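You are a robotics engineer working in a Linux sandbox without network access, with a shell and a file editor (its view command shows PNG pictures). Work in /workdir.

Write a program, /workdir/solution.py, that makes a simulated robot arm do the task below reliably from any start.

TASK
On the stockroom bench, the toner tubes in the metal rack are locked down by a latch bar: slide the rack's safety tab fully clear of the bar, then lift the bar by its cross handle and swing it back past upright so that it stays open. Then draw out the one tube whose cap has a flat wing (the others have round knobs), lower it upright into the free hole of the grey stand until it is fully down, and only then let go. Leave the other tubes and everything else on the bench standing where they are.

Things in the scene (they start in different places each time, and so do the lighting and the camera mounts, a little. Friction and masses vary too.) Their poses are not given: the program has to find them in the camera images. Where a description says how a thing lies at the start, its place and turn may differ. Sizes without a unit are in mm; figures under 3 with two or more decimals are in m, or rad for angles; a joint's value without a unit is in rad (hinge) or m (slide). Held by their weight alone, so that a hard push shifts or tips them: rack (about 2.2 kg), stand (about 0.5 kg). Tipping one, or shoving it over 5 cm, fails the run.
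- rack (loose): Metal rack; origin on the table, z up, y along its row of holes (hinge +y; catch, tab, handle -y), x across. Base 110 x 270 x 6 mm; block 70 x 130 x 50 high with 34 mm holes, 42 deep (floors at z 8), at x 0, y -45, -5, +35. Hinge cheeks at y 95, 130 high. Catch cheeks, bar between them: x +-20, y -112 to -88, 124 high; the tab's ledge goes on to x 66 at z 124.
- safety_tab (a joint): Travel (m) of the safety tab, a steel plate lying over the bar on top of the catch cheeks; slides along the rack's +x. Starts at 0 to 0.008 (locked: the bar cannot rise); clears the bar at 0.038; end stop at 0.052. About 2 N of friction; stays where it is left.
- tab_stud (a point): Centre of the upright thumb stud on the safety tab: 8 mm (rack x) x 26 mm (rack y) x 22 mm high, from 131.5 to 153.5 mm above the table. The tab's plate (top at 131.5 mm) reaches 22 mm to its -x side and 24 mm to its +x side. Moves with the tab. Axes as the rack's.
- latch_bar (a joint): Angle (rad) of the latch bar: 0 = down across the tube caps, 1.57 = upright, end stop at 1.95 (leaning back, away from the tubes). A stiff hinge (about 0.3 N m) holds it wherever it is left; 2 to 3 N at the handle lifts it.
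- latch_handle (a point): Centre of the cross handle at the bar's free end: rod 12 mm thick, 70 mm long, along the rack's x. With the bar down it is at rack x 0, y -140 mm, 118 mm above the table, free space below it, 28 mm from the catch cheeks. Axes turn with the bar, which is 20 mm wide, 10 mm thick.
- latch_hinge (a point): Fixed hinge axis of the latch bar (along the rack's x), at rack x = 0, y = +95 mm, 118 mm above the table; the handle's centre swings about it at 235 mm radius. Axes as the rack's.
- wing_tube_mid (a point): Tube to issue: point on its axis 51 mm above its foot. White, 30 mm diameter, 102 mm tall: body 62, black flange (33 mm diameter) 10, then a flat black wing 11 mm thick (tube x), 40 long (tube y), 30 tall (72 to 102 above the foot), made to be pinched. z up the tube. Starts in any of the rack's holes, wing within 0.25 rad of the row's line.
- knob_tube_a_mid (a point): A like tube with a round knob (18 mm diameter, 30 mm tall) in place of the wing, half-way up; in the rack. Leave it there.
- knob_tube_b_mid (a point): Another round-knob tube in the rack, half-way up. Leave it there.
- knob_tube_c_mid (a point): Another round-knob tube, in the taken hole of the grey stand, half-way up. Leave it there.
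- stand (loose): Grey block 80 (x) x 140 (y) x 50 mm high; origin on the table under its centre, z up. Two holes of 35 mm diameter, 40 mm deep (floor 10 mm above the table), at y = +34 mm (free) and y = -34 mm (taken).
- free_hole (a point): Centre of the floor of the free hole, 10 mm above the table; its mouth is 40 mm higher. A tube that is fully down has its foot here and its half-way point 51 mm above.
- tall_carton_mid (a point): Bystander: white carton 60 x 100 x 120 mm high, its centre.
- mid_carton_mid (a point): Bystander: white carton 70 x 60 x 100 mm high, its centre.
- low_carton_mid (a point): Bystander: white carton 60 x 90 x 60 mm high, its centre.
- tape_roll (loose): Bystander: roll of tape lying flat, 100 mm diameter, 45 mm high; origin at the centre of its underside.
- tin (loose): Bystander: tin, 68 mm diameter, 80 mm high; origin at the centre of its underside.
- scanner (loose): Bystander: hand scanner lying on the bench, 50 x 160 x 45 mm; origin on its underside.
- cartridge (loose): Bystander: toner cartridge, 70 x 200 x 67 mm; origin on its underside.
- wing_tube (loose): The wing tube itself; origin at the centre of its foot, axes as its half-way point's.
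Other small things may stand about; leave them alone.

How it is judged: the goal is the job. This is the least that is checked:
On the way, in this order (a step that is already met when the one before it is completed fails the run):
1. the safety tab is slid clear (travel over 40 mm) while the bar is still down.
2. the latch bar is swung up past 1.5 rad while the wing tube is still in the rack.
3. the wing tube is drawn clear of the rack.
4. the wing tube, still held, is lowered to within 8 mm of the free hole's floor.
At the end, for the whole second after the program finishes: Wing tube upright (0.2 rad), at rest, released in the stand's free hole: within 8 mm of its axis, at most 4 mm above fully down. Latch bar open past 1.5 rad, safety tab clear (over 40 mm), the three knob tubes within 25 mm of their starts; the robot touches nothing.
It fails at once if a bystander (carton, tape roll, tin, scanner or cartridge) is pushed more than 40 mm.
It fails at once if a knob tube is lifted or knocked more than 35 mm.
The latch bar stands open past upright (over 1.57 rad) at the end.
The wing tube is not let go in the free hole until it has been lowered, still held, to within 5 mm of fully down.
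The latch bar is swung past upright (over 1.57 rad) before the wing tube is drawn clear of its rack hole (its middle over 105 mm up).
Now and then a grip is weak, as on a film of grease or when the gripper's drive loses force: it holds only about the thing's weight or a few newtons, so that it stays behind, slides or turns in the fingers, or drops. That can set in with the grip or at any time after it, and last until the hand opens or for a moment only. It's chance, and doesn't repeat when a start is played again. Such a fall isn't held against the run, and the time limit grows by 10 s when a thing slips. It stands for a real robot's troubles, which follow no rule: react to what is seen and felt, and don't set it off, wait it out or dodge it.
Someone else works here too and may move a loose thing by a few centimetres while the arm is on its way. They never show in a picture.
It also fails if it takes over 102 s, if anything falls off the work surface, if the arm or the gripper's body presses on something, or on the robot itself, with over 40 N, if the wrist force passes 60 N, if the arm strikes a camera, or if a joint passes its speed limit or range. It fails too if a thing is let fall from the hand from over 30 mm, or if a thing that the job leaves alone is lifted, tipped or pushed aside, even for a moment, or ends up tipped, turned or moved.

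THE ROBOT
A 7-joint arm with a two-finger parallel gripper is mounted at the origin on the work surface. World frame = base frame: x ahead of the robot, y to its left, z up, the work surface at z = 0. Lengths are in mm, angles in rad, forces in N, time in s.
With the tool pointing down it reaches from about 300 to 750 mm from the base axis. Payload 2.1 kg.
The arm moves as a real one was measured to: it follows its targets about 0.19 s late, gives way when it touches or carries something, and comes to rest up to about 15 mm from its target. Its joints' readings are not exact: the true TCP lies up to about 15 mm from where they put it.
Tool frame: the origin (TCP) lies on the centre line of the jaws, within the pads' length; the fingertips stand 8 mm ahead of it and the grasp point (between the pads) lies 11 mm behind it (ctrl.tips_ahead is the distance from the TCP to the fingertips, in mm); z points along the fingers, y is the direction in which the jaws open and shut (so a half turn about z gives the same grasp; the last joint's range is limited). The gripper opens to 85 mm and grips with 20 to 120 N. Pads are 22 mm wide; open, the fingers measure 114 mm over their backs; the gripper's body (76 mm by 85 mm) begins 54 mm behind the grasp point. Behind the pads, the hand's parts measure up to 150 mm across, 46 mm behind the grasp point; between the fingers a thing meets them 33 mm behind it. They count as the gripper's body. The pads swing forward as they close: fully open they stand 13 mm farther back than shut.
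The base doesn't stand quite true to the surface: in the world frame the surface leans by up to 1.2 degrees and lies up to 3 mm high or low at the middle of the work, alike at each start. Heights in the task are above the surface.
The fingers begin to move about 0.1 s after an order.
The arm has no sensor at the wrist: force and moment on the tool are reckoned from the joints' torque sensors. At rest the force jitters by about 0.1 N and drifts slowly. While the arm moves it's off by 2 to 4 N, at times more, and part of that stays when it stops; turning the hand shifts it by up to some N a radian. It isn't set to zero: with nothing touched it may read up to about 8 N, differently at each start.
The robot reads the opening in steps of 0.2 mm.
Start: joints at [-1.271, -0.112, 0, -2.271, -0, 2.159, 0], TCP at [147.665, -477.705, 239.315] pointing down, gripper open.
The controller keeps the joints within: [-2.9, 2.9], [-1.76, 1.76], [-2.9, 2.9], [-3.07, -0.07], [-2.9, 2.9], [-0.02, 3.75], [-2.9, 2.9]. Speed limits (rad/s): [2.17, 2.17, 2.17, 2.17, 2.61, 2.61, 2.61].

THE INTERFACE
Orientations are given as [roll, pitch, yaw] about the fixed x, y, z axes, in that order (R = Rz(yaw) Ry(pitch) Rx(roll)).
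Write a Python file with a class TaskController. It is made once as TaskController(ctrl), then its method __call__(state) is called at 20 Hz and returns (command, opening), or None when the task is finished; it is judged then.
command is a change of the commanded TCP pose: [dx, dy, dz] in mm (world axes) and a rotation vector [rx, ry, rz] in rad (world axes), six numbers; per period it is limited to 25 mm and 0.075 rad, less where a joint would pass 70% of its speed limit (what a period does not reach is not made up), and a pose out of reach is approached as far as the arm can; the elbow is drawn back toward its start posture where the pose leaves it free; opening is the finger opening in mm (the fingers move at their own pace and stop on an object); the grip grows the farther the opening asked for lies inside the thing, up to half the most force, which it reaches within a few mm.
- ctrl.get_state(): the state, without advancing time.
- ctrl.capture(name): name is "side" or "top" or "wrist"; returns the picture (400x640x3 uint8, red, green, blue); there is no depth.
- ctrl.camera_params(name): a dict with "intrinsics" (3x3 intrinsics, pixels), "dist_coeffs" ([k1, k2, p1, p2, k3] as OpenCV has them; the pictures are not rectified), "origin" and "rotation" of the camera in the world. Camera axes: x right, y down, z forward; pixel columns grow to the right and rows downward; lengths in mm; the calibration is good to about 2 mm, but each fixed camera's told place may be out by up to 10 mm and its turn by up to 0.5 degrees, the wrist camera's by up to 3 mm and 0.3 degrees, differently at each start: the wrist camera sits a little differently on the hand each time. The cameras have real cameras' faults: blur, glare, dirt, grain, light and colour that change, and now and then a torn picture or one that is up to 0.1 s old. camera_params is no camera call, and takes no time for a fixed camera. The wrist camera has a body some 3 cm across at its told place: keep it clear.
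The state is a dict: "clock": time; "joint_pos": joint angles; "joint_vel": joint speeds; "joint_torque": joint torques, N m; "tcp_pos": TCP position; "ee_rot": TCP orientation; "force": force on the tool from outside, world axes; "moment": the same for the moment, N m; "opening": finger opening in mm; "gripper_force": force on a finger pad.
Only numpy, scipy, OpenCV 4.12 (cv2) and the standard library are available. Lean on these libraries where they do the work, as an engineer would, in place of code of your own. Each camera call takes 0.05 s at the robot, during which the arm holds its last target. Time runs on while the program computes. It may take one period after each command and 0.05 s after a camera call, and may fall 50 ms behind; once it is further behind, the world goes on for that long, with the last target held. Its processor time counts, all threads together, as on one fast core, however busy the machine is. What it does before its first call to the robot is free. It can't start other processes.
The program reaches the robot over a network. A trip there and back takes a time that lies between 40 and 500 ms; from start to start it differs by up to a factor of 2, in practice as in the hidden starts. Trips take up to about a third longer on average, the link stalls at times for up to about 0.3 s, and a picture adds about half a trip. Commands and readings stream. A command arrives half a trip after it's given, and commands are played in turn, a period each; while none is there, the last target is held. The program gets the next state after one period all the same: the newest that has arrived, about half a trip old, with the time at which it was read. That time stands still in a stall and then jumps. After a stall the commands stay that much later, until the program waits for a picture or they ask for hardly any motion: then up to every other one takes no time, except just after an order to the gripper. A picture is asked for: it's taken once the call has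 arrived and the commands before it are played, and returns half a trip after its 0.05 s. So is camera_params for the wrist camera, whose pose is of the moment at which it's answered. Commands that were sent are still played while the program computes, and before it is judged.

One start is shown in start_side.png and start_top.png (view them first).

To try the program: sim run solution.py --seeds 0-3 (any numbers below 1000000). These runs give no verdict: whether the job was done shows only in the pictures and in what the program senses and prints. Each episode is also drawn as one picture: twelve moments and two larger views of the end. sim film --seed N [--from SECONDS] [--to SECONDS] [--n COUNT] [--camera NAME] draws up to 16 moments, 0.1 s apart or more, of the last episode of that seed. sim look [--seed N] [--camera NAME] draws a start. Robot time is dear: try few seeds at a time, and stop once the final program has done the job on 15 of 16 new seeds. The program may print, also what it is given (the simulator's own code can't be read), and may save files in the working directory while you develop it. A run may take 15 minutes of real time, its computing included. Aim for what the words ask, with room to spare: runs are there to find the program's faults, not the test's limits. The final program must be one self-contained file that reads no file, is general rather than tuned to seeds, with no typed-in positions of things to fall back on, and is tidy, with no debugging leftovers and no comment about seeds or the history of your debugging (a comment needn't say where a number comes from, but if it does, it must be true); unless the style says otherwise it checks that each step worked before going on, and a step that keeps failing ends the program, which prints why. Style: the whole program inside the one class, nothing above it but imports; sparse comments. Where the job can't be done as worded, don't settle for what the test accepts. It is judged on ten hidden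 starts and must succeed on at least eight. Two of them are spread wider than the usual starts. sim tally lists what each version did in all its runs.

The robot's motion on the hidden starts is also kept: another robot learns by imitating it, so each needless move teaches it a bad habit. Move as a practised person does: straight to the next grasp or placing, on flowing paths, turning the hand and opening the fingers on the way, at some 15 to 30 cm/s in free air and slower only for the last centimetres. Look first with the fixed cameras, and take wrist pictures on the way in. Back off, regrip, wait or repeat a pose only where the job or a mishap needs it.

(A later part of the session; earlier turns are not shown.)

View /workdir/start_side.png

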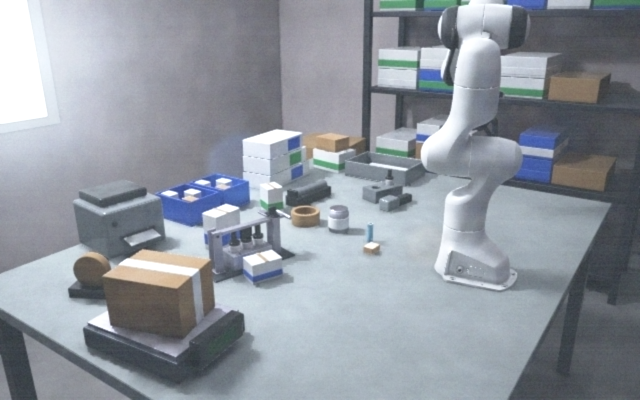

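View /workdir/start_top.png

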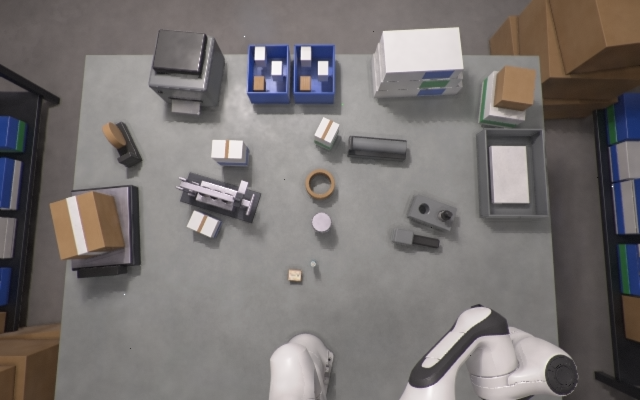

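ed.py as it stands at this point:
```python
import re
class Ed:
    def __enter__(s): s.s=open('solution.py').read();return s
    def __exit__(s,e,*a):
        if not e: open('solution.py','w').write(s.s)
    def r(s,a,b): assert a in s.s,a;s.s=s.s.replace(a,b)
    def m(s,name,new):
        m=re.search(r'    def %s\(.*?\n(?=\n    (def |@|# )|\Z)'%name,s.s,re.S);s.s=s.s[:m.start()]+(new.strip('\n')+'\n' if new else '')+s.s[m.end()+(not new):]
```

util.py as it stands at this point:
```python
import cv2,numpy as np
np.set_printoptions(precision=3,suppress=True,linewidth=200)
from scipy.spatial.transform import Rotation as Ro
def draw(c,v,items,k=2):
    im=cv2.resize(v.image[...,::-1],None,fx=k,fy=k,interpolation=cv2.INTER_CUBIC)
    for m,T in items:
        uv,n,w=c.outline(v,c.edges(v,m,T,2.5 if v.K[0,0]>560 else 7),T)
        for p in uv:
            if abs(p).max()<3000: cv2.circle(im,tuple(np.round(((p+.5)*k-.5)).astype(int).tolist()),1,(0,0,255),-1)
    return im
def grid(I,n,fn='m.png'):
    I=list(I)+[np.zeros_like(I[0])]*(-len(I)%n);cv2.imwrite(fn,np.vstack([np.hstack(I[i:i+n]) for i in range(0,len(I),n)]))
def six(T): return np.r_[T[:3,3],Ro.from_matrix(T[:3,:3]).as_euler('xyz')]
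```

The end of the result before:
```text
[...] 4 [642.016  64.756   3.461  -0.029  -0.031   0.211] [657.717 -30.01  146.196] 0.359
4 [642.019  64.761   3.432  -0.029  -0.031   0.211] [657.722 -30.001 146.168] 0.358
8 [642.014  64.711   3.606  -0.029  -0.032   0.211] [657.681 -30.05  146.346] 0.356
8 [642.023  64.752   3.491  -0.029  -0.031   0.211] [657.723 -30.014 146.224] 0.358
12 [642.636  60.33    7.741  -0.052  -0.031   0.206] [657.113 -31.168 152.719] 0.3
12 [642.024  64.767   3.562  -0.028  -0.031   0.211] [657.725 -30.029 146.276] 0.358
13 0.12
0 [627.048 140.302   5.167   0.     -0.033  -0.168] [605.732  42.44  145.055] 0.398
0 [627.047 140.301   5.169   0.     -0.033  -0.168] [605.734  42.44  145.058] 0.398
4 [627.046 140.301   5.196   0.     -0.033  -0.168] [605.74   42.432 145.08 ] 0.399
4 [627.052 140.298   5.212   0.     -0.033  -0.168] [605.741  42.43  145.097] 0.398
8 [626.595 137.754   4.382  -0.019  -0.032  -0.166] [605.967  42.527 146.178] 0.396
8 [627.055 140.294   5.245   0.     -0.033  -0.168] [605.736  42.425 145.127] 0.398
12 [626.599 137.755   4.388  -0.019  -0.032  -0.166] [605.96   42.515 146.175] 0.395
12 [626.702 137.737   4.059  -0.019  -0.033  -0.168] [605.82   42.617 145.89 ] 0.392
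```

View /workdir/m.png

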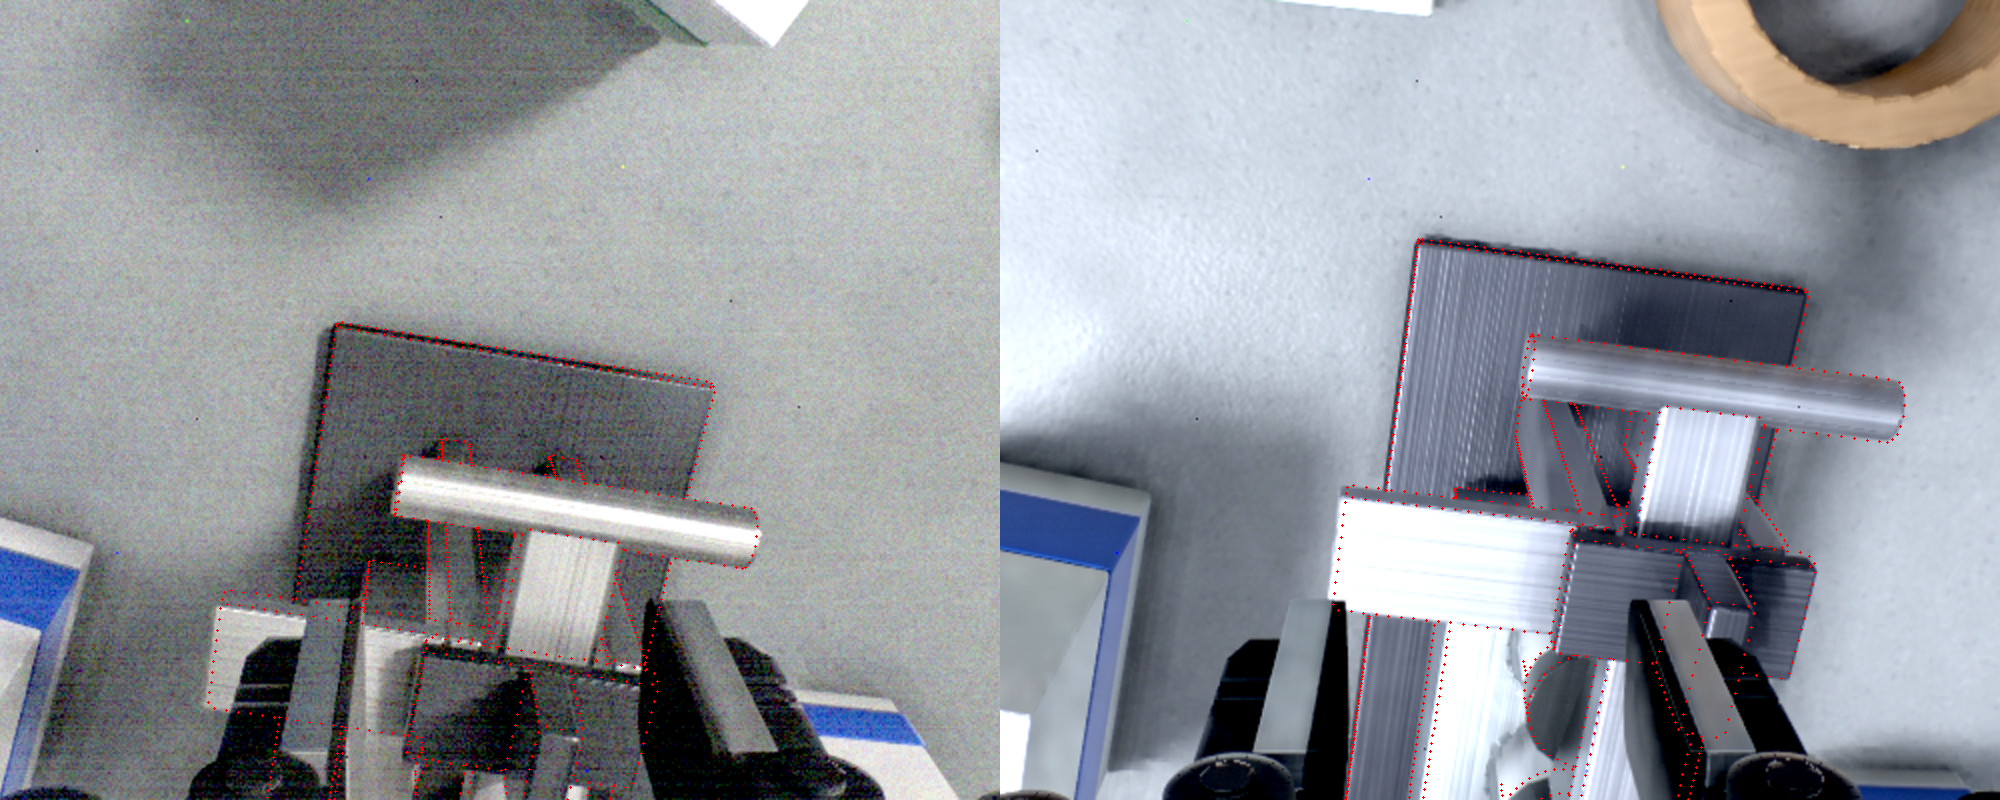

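```bash
cd /workdir; python3 - <<'E'
from ed import Ed
with Ed() as e:
    e.r('''        self.opening = 36.0
        yield from self.move(self.route(self.goal, self.over_rack(0, -105, 215)))
        view = yield from self.see_rack(tilt=0.04)
''','''        yield from self.move(self.route(self.goal, self.over_rack(0, -105, 225)))
        view = yield from self.see_rack(tilt=0.04)
        closer = self.over_rack(0, -105, 195)
        if np.linalg.norm((closer - self.goal)[:2, 3]) > 32:
            yield from self.move([(closer, self.NEAR)])
            view = yield from self.see_rack(tilt=0.04)
''')
    e.r("-100, 146)","-100, 147)")
E
sim run solution.py --seeds 1000-1007
```

```text
seed 1000: ran (31.11 s, 1.13 s of it while the program computed)
  peaks (forces smoothed over 0.04 s; joint_speed as a share of its limit): {'wrist_N': 12.63, 'joint_speed': 0.45}
  printed:
    Done: the latch is open and the wing tube stands in the free hole.
seed 1001: ran (31.41 s, 1.09 s of it while the program computed)
  peaks (forces smoothed over 0.04 s; joint_speed as a share of its limit): {'wrist_N': 10.84, 'joint_speed': 0.31}
  printed:
    Done: the latch is open and the wing tube stands in the free hole.
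seed 1002: ran (28.35 s, 1.17 s of it while the program computed)
  peaks (forces smoothed over 0.04 s; joint_speed as a share of its limit): {'wrist_N': 9.57, 'joint_speed': 0.3}
  printed:
    Done: the latch is open and the wing tube stands in the free hole.
seed 1003: ran (33.0 s, 1.21 s of it while the program computed)
  peaks (forces smoothed over 0.04 s; joint_speed as a share of its limit): {'wrist_N': 9.26, 'joint_speed': 0.34}
  printed:
    Done: the latch is open and the wing tube stands in the free hole.
seed 1004: ran (30.72 s, 1.06 s of it while the program computed)
  peaks (forces smoothed over 0.04 s; joint_speed as a share of its limit): {'wrist_N': 7.29, 'joint_speed': 0.39}
  printed:
    Done: the latch is open and the wing tube stands in the free hole.
seed 1005: ran (29.5 s, 1.22 s of it while the program computed)
  peaks (forces smoothed over 0.04 s; joint_speed as a share of its limit): {'wrist_N': 7.36, 'joint_speed': 0.32}
  printed:
    Done: the latch is open and the wing tube stands in the free hole.
seed 1006: ran (32.66 s, 1.06 s of it while the program computed)
  peaks (forces smoothed over 0.04 s; joint_speed as a share of its limit): {'wrist_N': 9.87, 'joint_speed': 0.35}
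  printed:
    Done: the latch is open and the wing tube stands in the free hole.
seed 1007: ran (30.16 s, 1.25 s of it while the program computed)
  peaks (forces smoothed over 0.04 s; joint_speed as a share of its limit): {'wrist_N': 8.93, 'joint_speed': 0.38}
  printed:
    Done: the latch is open and the wing tube stands in the free hole.
seed 1000 drawn, picture: /workdir/pics/film_36_1000.png
seed 1001 drawn, picture: /workdir/pics/film_36_1001.png
seed 1002 drawn, picture: /workdir/pics/film_36_1002.png
seed 1003 drawn, picture: /workdir/pics/film_36_1003.png
seed 1004 drawn, picture: /workdir/pics/film_36_1004.png
seed 1005 drawn, picture: /workdir/pics/film_36_1005.png
seed 1006 drawn, picture: /workdir/pics/film_36_1006.png
seed 1007 drawn, picture: /workdir/pics/film_36_1007.png
8 run
```

```bash
cd /workdir; cat > ends.py <<'E'
import sys,glob,subprocess,os
from util import *
I=[]
for s in range(int(sys.argv[1]),int(sys.argv[2])+1):
    f=cv2.imread(max(glob.glob(f'pics/film_*_{s}.png'),key=os.path.getmtime))
    a=cv2.imread(subprocess.check_output(f'sim look --seed {s} --camera top',shell=True,text=True).split()[1])
    a=cv2.resize(a[:,53:587],(600,450));C=lambda x:cv2.resize(x[115:315,110:490],(760,400),interpolation=cv2.INTER_CUBIC)
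    r=np.hstack([C(a),C(f[675:,600:]),cv2.resize(f[675:,75:525],(400,400))]);cv2.putText(r,str(s),(5,25),0,.9,(0,0,255),2);I.append(r)
grid(I[:4],1);grid(I[4:],1,'m2.png')
E
python3 ends.py 1000 1007
```

View /workdir/m.png

View /workdir/m2.png

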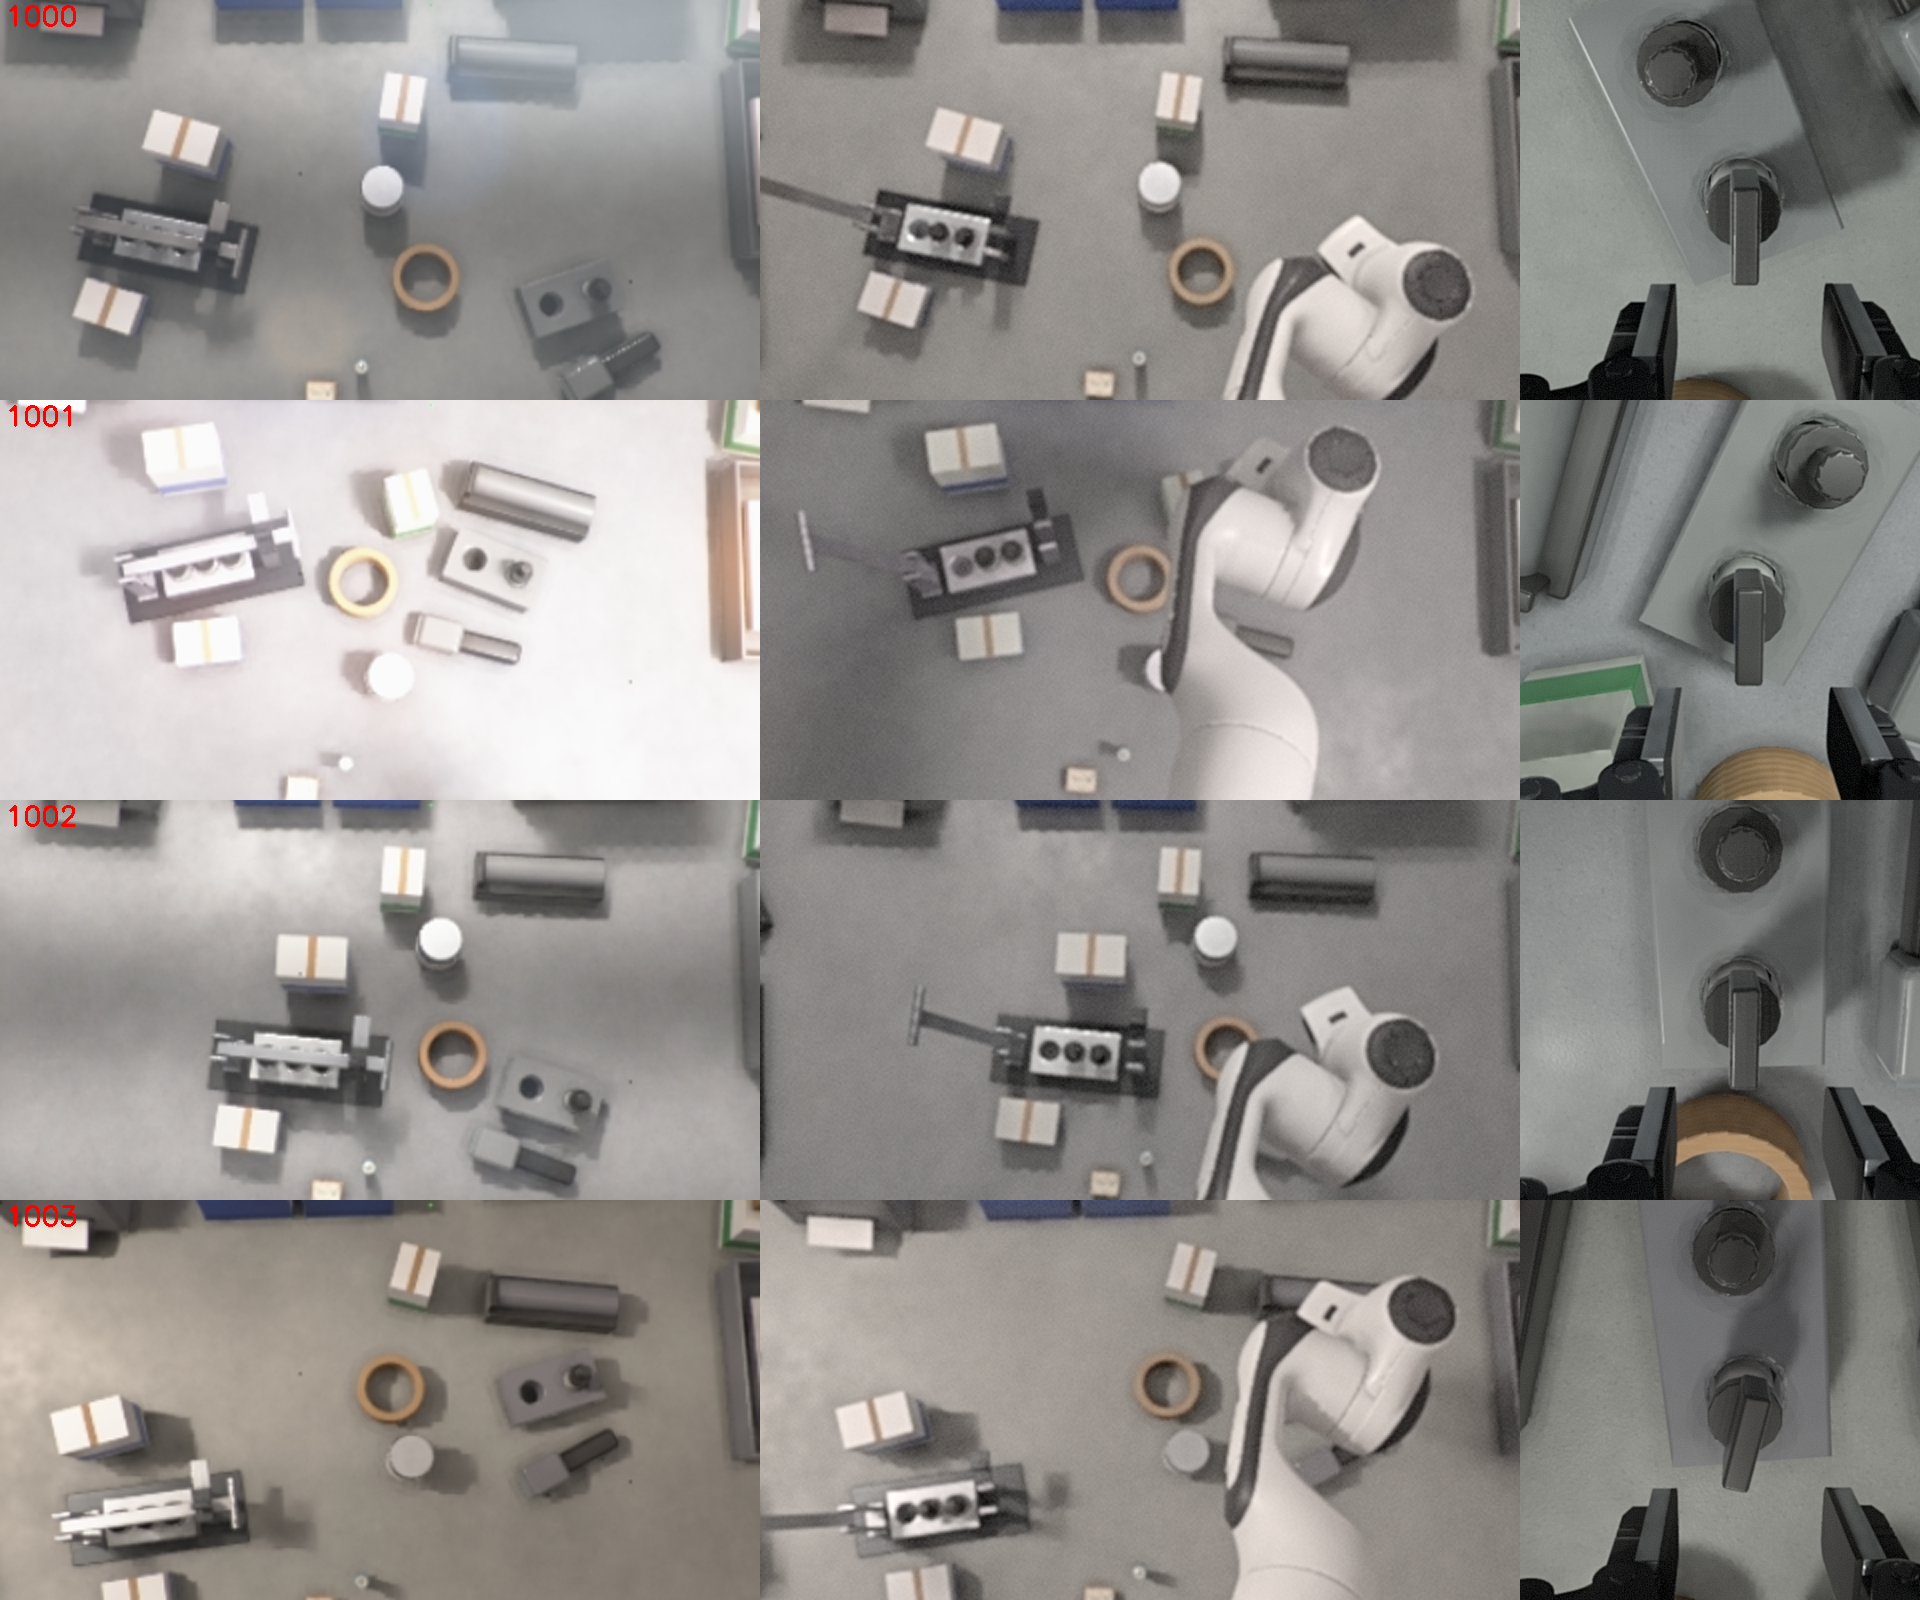

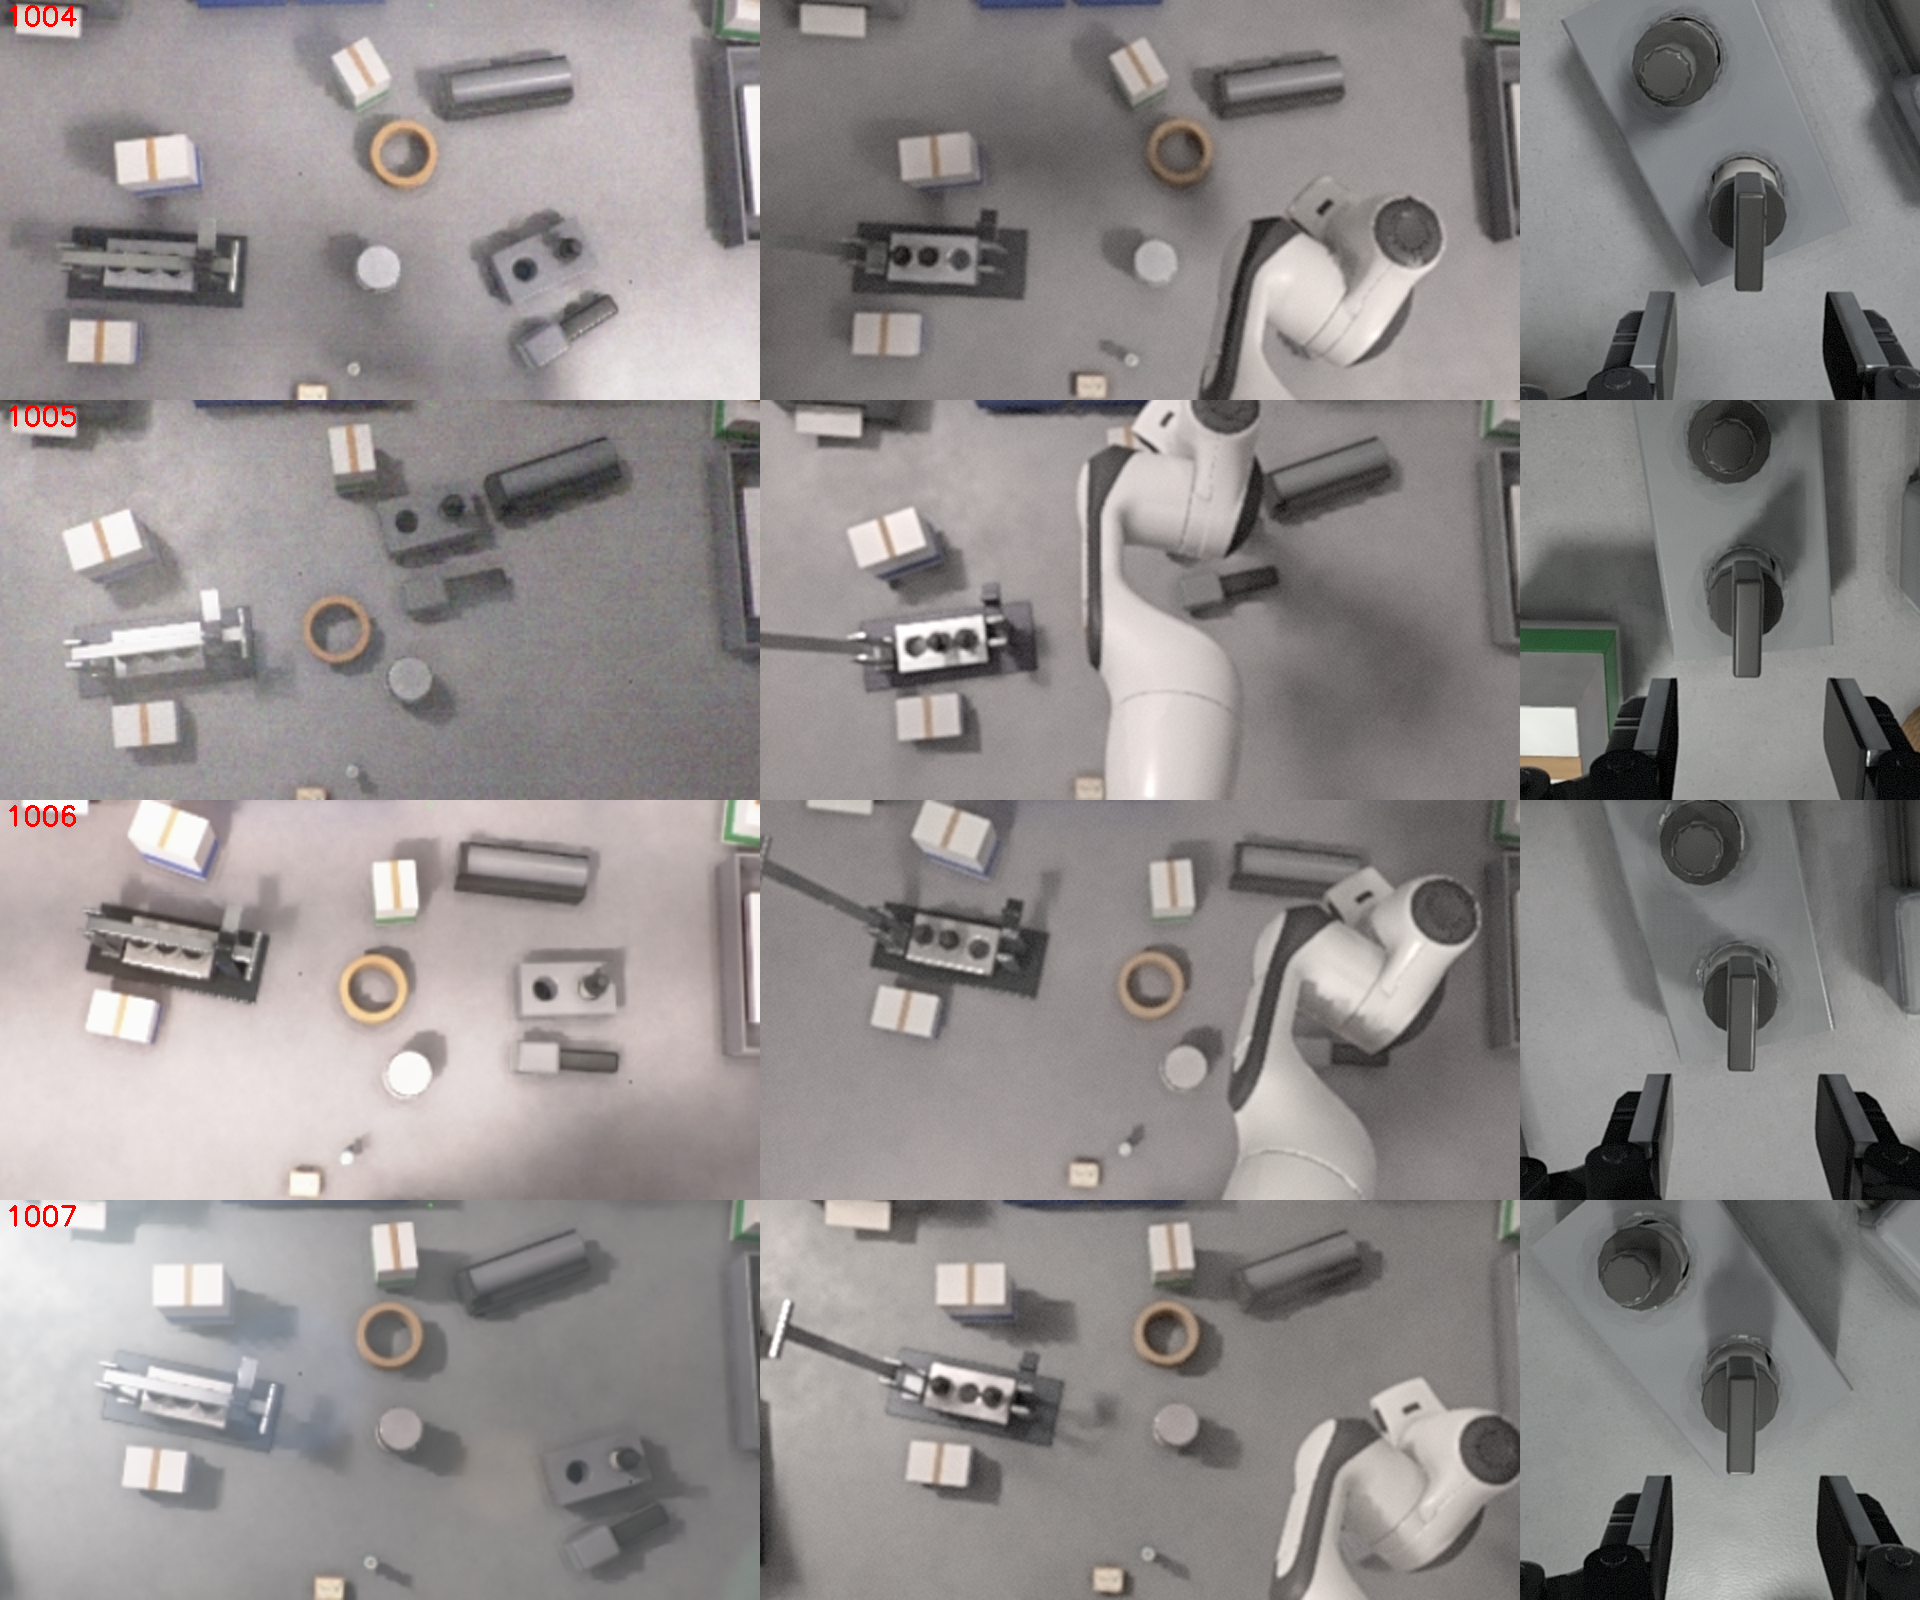

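```bash
cd /workdir; cp $(sim film --seed 1003 --from 27.2 --to 31.7 --n 16 --camera wrist | awk '{print $2}') m.png
```

View /workdir/m.png

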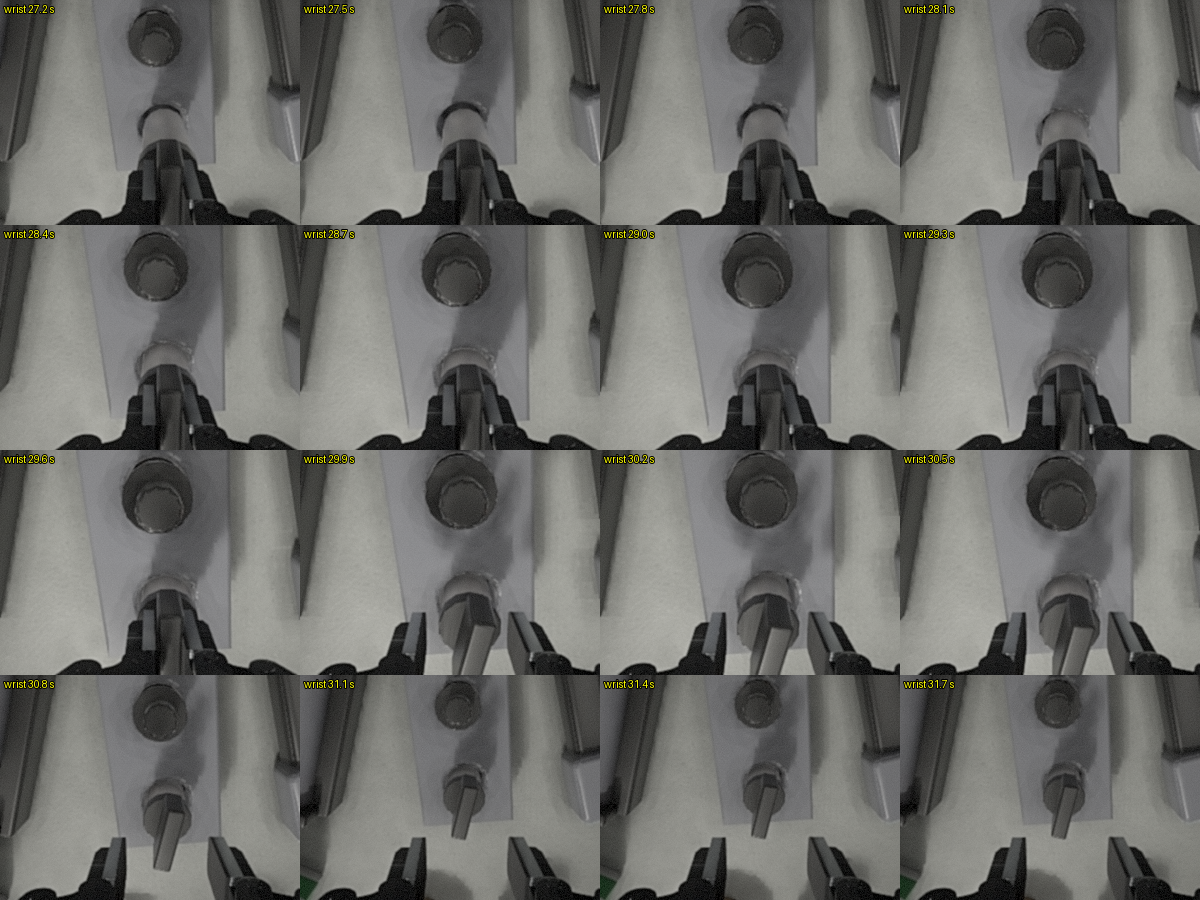

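```bash
cd /workdir; sim run solution.py --seeds 1008-1015 | grep -v -e drawn -e printed; python3 ends.py 1008 1015
```

View /workdir/m.png

View /workdir/m2.png

```text
seed 1008: ran (29.59 s, 1.18 s of it while the program computed)
  peaks (forces smoothed over 0.04 s; joint_speed as a share of its limit): {'wrist_N': 10.61, 'joint_speed': 0.32}
    Done: the latch is open and the wing tube stands in the free hole.
seed 1009: ran (29.12 s, 1.04 s of it while the program computed)
  peaks (forces smoothed over 0.04 s; joint_speed as a share of its limit): {'wrist_N': 8.68, 'joint_speed': 0.38}
    Done: the latch is open and the wing tube stands in the free hole.
seed 1010: ran (31.42 s, 1.06 s of it while the program computed)
  peaks (forces smoothed over 0.04 s; joint_speed as a share of its limit): {'wrist_N': 5.93, 'joint_speed': 0.35}
    Done: the latch is open and the wing tube stands in the free hole.
seed 1011: ran (29.66 s, 1.01 s of it while the program computed)
  peaks (forces smoothed over 0.04 s; joint_speed as a share of its limit): {'wrist_N': 5.45, 'joint_speed': 0.34}
    Done: the latch is open and the wing tube stands in the free hole.
seed 1012: ran (29.72 s, 1.18 s of it while the program computed)
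  peaks (forces smoothed over 0.04 s; joint_speed as a share of its limit): {'wrist_N': 11.21, 'joint_speed': 0.27}
    Done: the latch is open and the wing tube stands in the free hole.
seed 1013: ran (28.93 s, 1.14 s of it while the program computed)
  peaks (forces smoothed over 0.04 s; joint_speed as a share of its limit): {'wrist_N': 10.74, 'joint_speed': 0.33}
    Done: the latch is open and the wing tube stands in the free hole.
seed 1014: ran (29.46 s, 1.17 s of it while the program computed)
  peaks (forces smoothed over 0.04 s; joint_speed as a share of its limit): {'wrist_N': 11.68, 'joint_speed': 0.29}
    Done: the latch is open and the wing tube stands in the free hole.
seed 1015: ran (31.64 s, 1.16 s of it while the program computed)
  peaks (forces smoothed over 0.04 s; joint_speed as a share of its limit): {'wrist_N': 8.08, 'joint_speed': 0.46}
    Done: the latch is open and the wing tube stands in the free hole.
8 run
```

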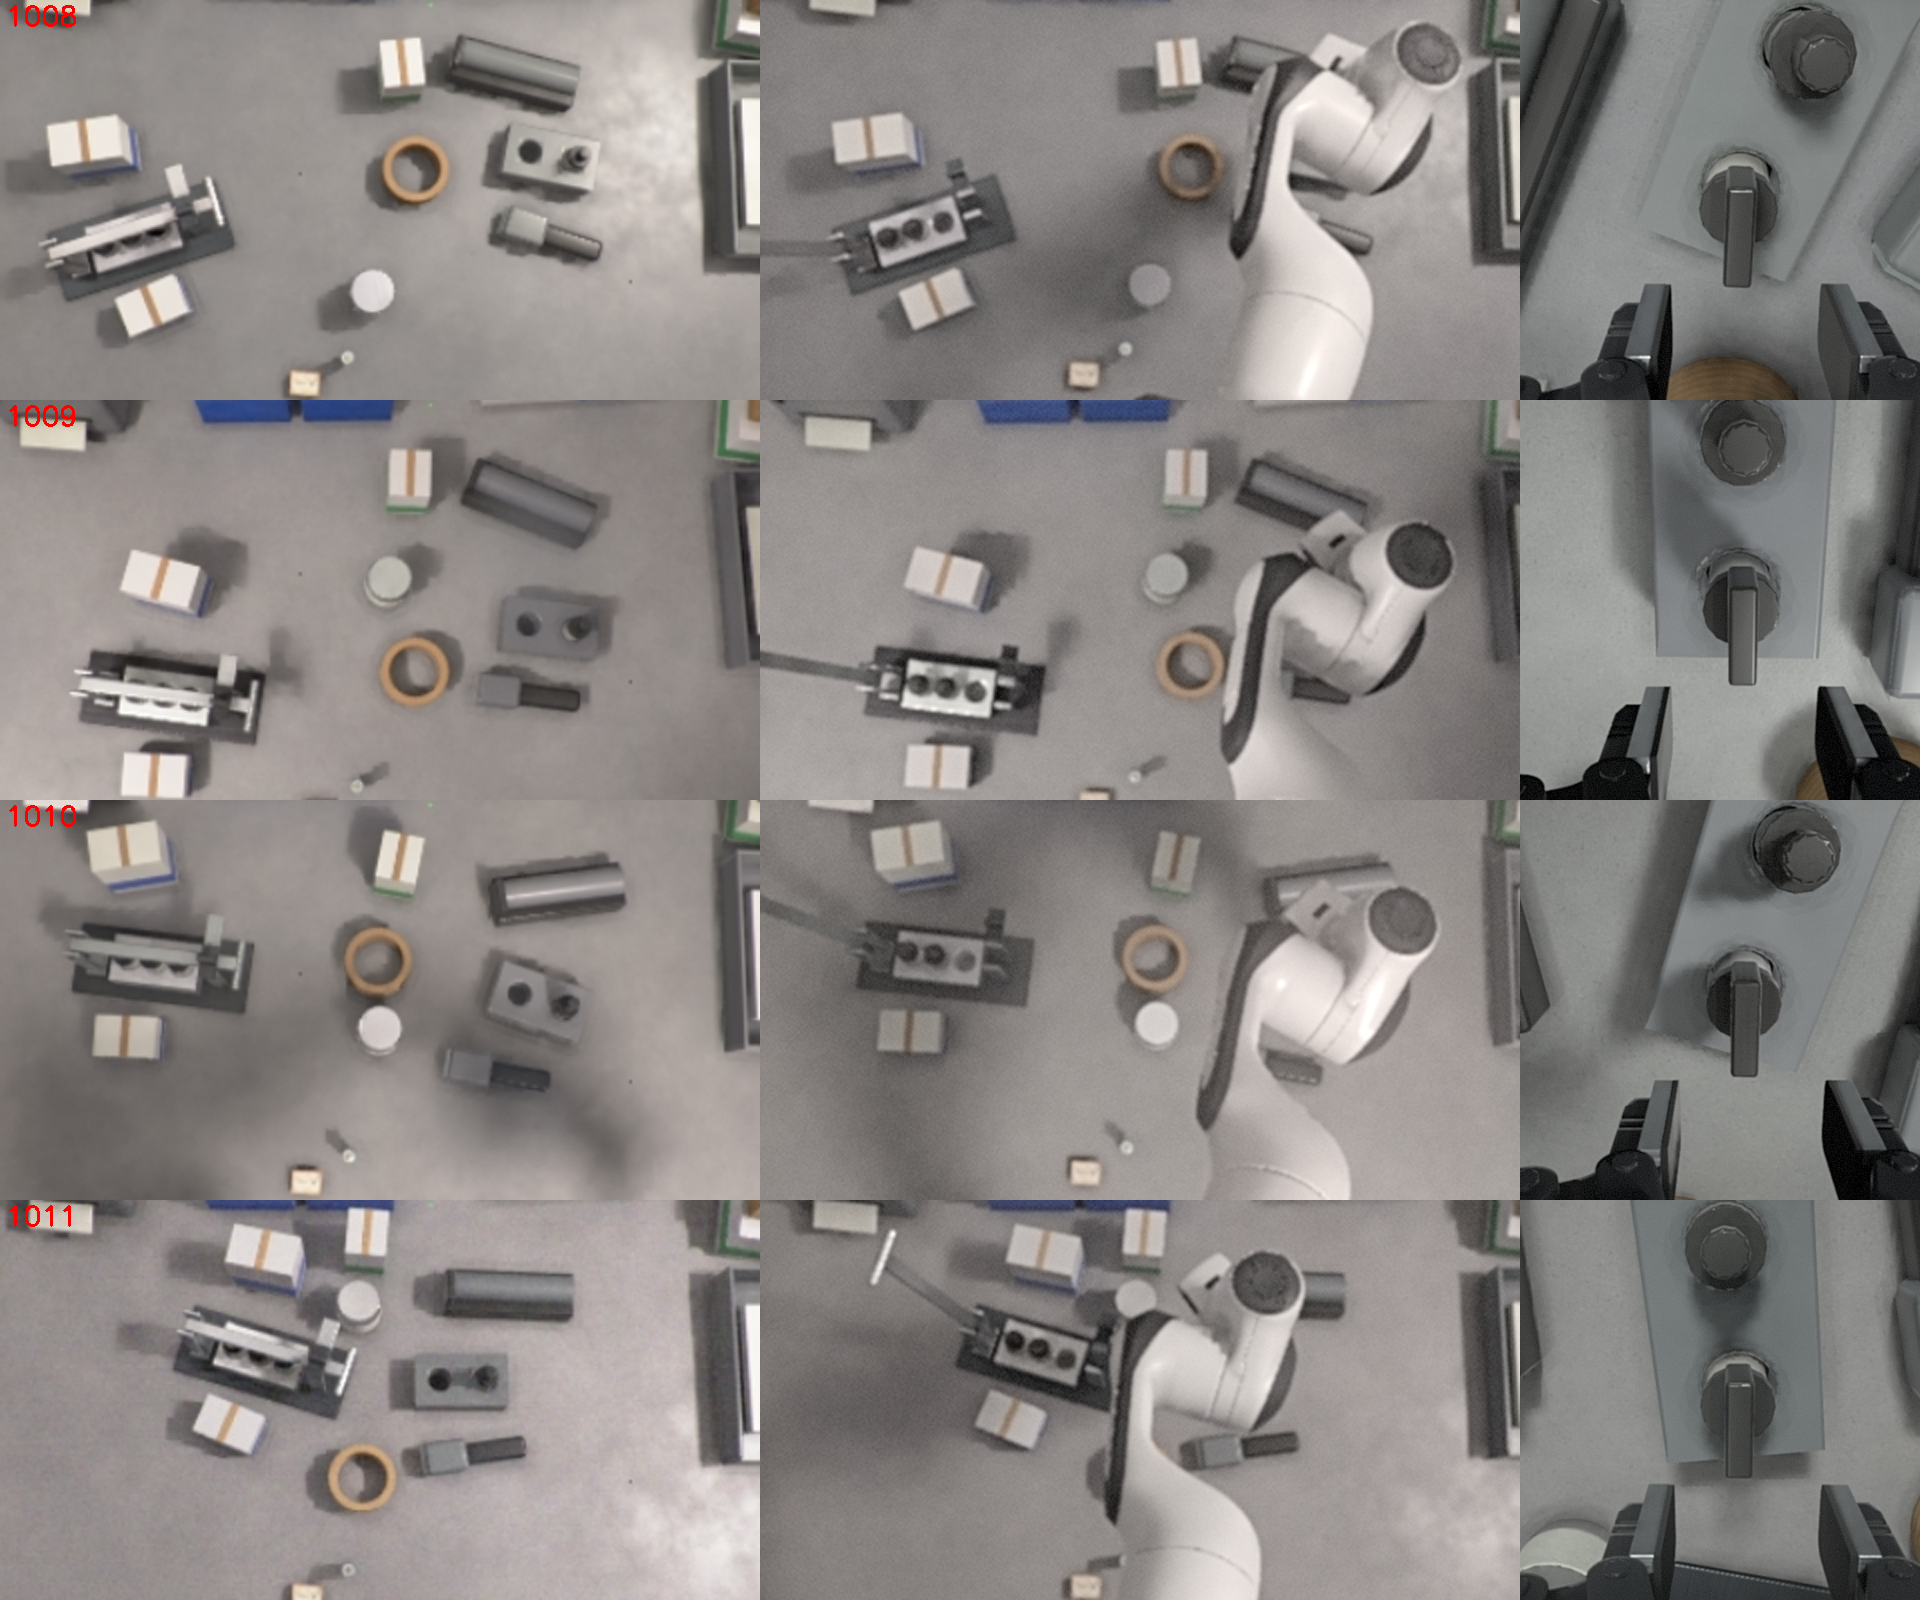

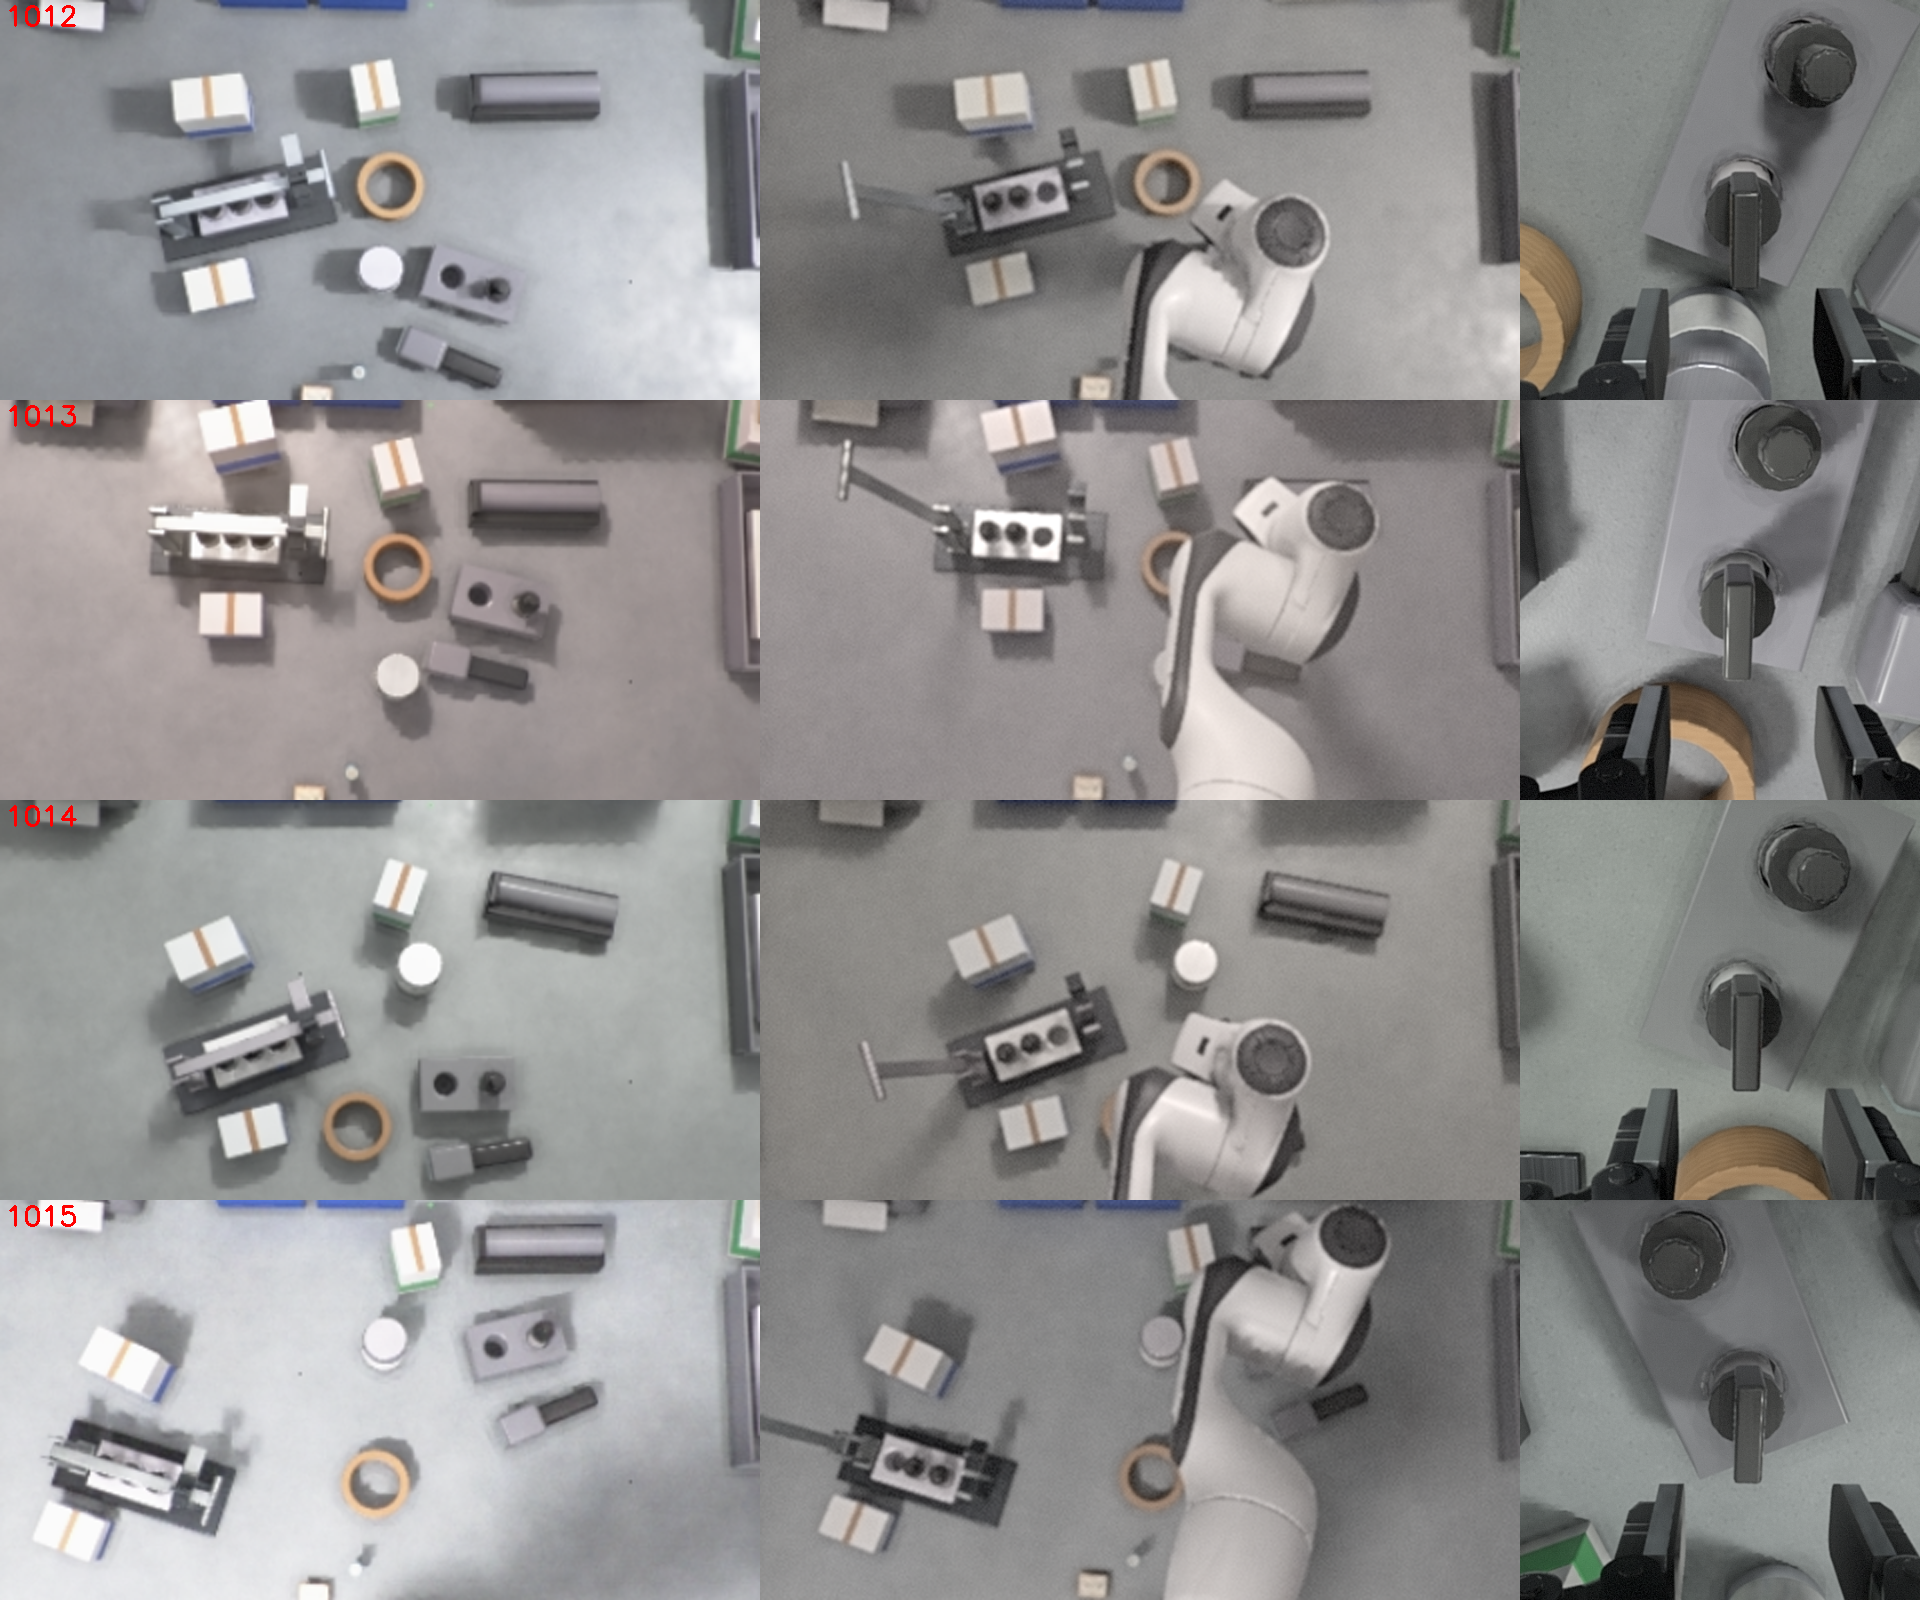

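```bash
cd /workdir; sim tally | tail -25; grep -n -e 'print(' -e 'open(' -e -i\ seed -e '#' solution.py; python3 - <<'E'
import ast,re
s=open('solution.py').read();t=ast.parse(s);print([type(n).__name__ for n in t.body],len(s.splitlines()),'seed' in s)
print('unused',[f.name for f in t.body[-1].body if isinstance(f,ast.FunctionDef) and 'self.'+f.name not in s])
E
```

```text
versions 1-2: 3 runs
version 3, dev.py: 1 runs, on seeds 1; peak wrist force 13 N, highest fall 0 mm, largest shift of a thing to be left alone 56 mm
version 4, dev.py: 1 runs, on seeds 1; peak wrist force 10 N, highest fall 9 mm, largest shift of a thing to be left alone 2 mm
version 5, dev.py: 2 runs, on seeds 1-2; peak wrist force 13 N, highest fall 0 mm, largest shift of a thing to be left alone 2 mm
version 6, dev.py: 5 runs, on seeds 0,3-5,8; peak wrist force 19 N, highest fall 0 mm, largest shift of a thing to be left alone 2 mm
version 7, dev.py: 4 runs, on seeds 1,4,6-7; peak wrist force 9 N, highest fall 0 mm, largest shift of a thing to be left alone 3 mm
version 8, dev.py: 6 runs, on seeds 7,9-11,13,17; peak wrist force 10 N, highest fall 0 mm, largest shift of a thing to be left alone 6 mm
version 9, dev.py: 2 runs, on seeds 18,123; peak wrist force 9 N, highest fall 0 mm, largest shift of a thing to be left alone 2 mm
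version 10, dev.py: 1 runs, on seeds 105; peak wrist force 5 N, highest fall 110 mm, largest shift of a thing to be left alone 3 mm
version 11, dev.py: 1 runs, on seeds 39; peak wrist force 12 N, highest fall 7 mm, largest shift of a thing to be left alone 2 mm
version 12, dev.py: 1 runs, on seeds 140; peak wrist force 9 N, highest fall 4 mm, largest shift of a thing to be left alone 0 mm
version 13, dev.py: 1 runs, on seeds 50; peak wrist force 8 N, highest fall 18 mm, largest shift of a thing to be left alone 3 mm
version 14, solution.py as it stands: 16 runs, on seeds 1000-1015; peak wrist force 13 N, highest fall 0 mm, largest shift of a thing to be left alone 2 mm
23:    # How far the hand falls short, by direction of travel (outward, sideways, up).
51:            print(f"Stopped: {error}")
54:    # ---------------------------------------------------------------- the job
62:        print("Done: the latch is open and the wing tube stands in the free hole.")
158:            # A light grip lets the handle turn freely; a firm one drags the rack along.
253:        yaw = min(self.yaw_of(self.goal @ self.held), bearing + 0.75)  # spares the last joint's range
313:            if bears() and 18 < self.foot()[1] < 42:  # it has slid in the fingers, either way
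317:                return height < 26  # any higher and the wing has all but left the pads
318:            if bears():  # it stands on the rim, which tells how far it sticks out of the fingers
338:    # ------------------------------------------------------------------ motion
461:    # ---------------------------------------------------------------- geometry
485:    # A model is a list of solids: (is round, frame, half sizes, weight of its edges).
538:    # ------------------------------------------------------------------ vision
588:            # An outline (one face in sight) shows better than a crease (two faces).
592:            if half.min() < 0.3:  # a mere line on a surface hides nothing
['ImportFrom', 'ImportFrom', 'Import', 'Import', 'ImportFrom', 'ClassDef'] 757 False
unused ['__init__', '__call__']
```

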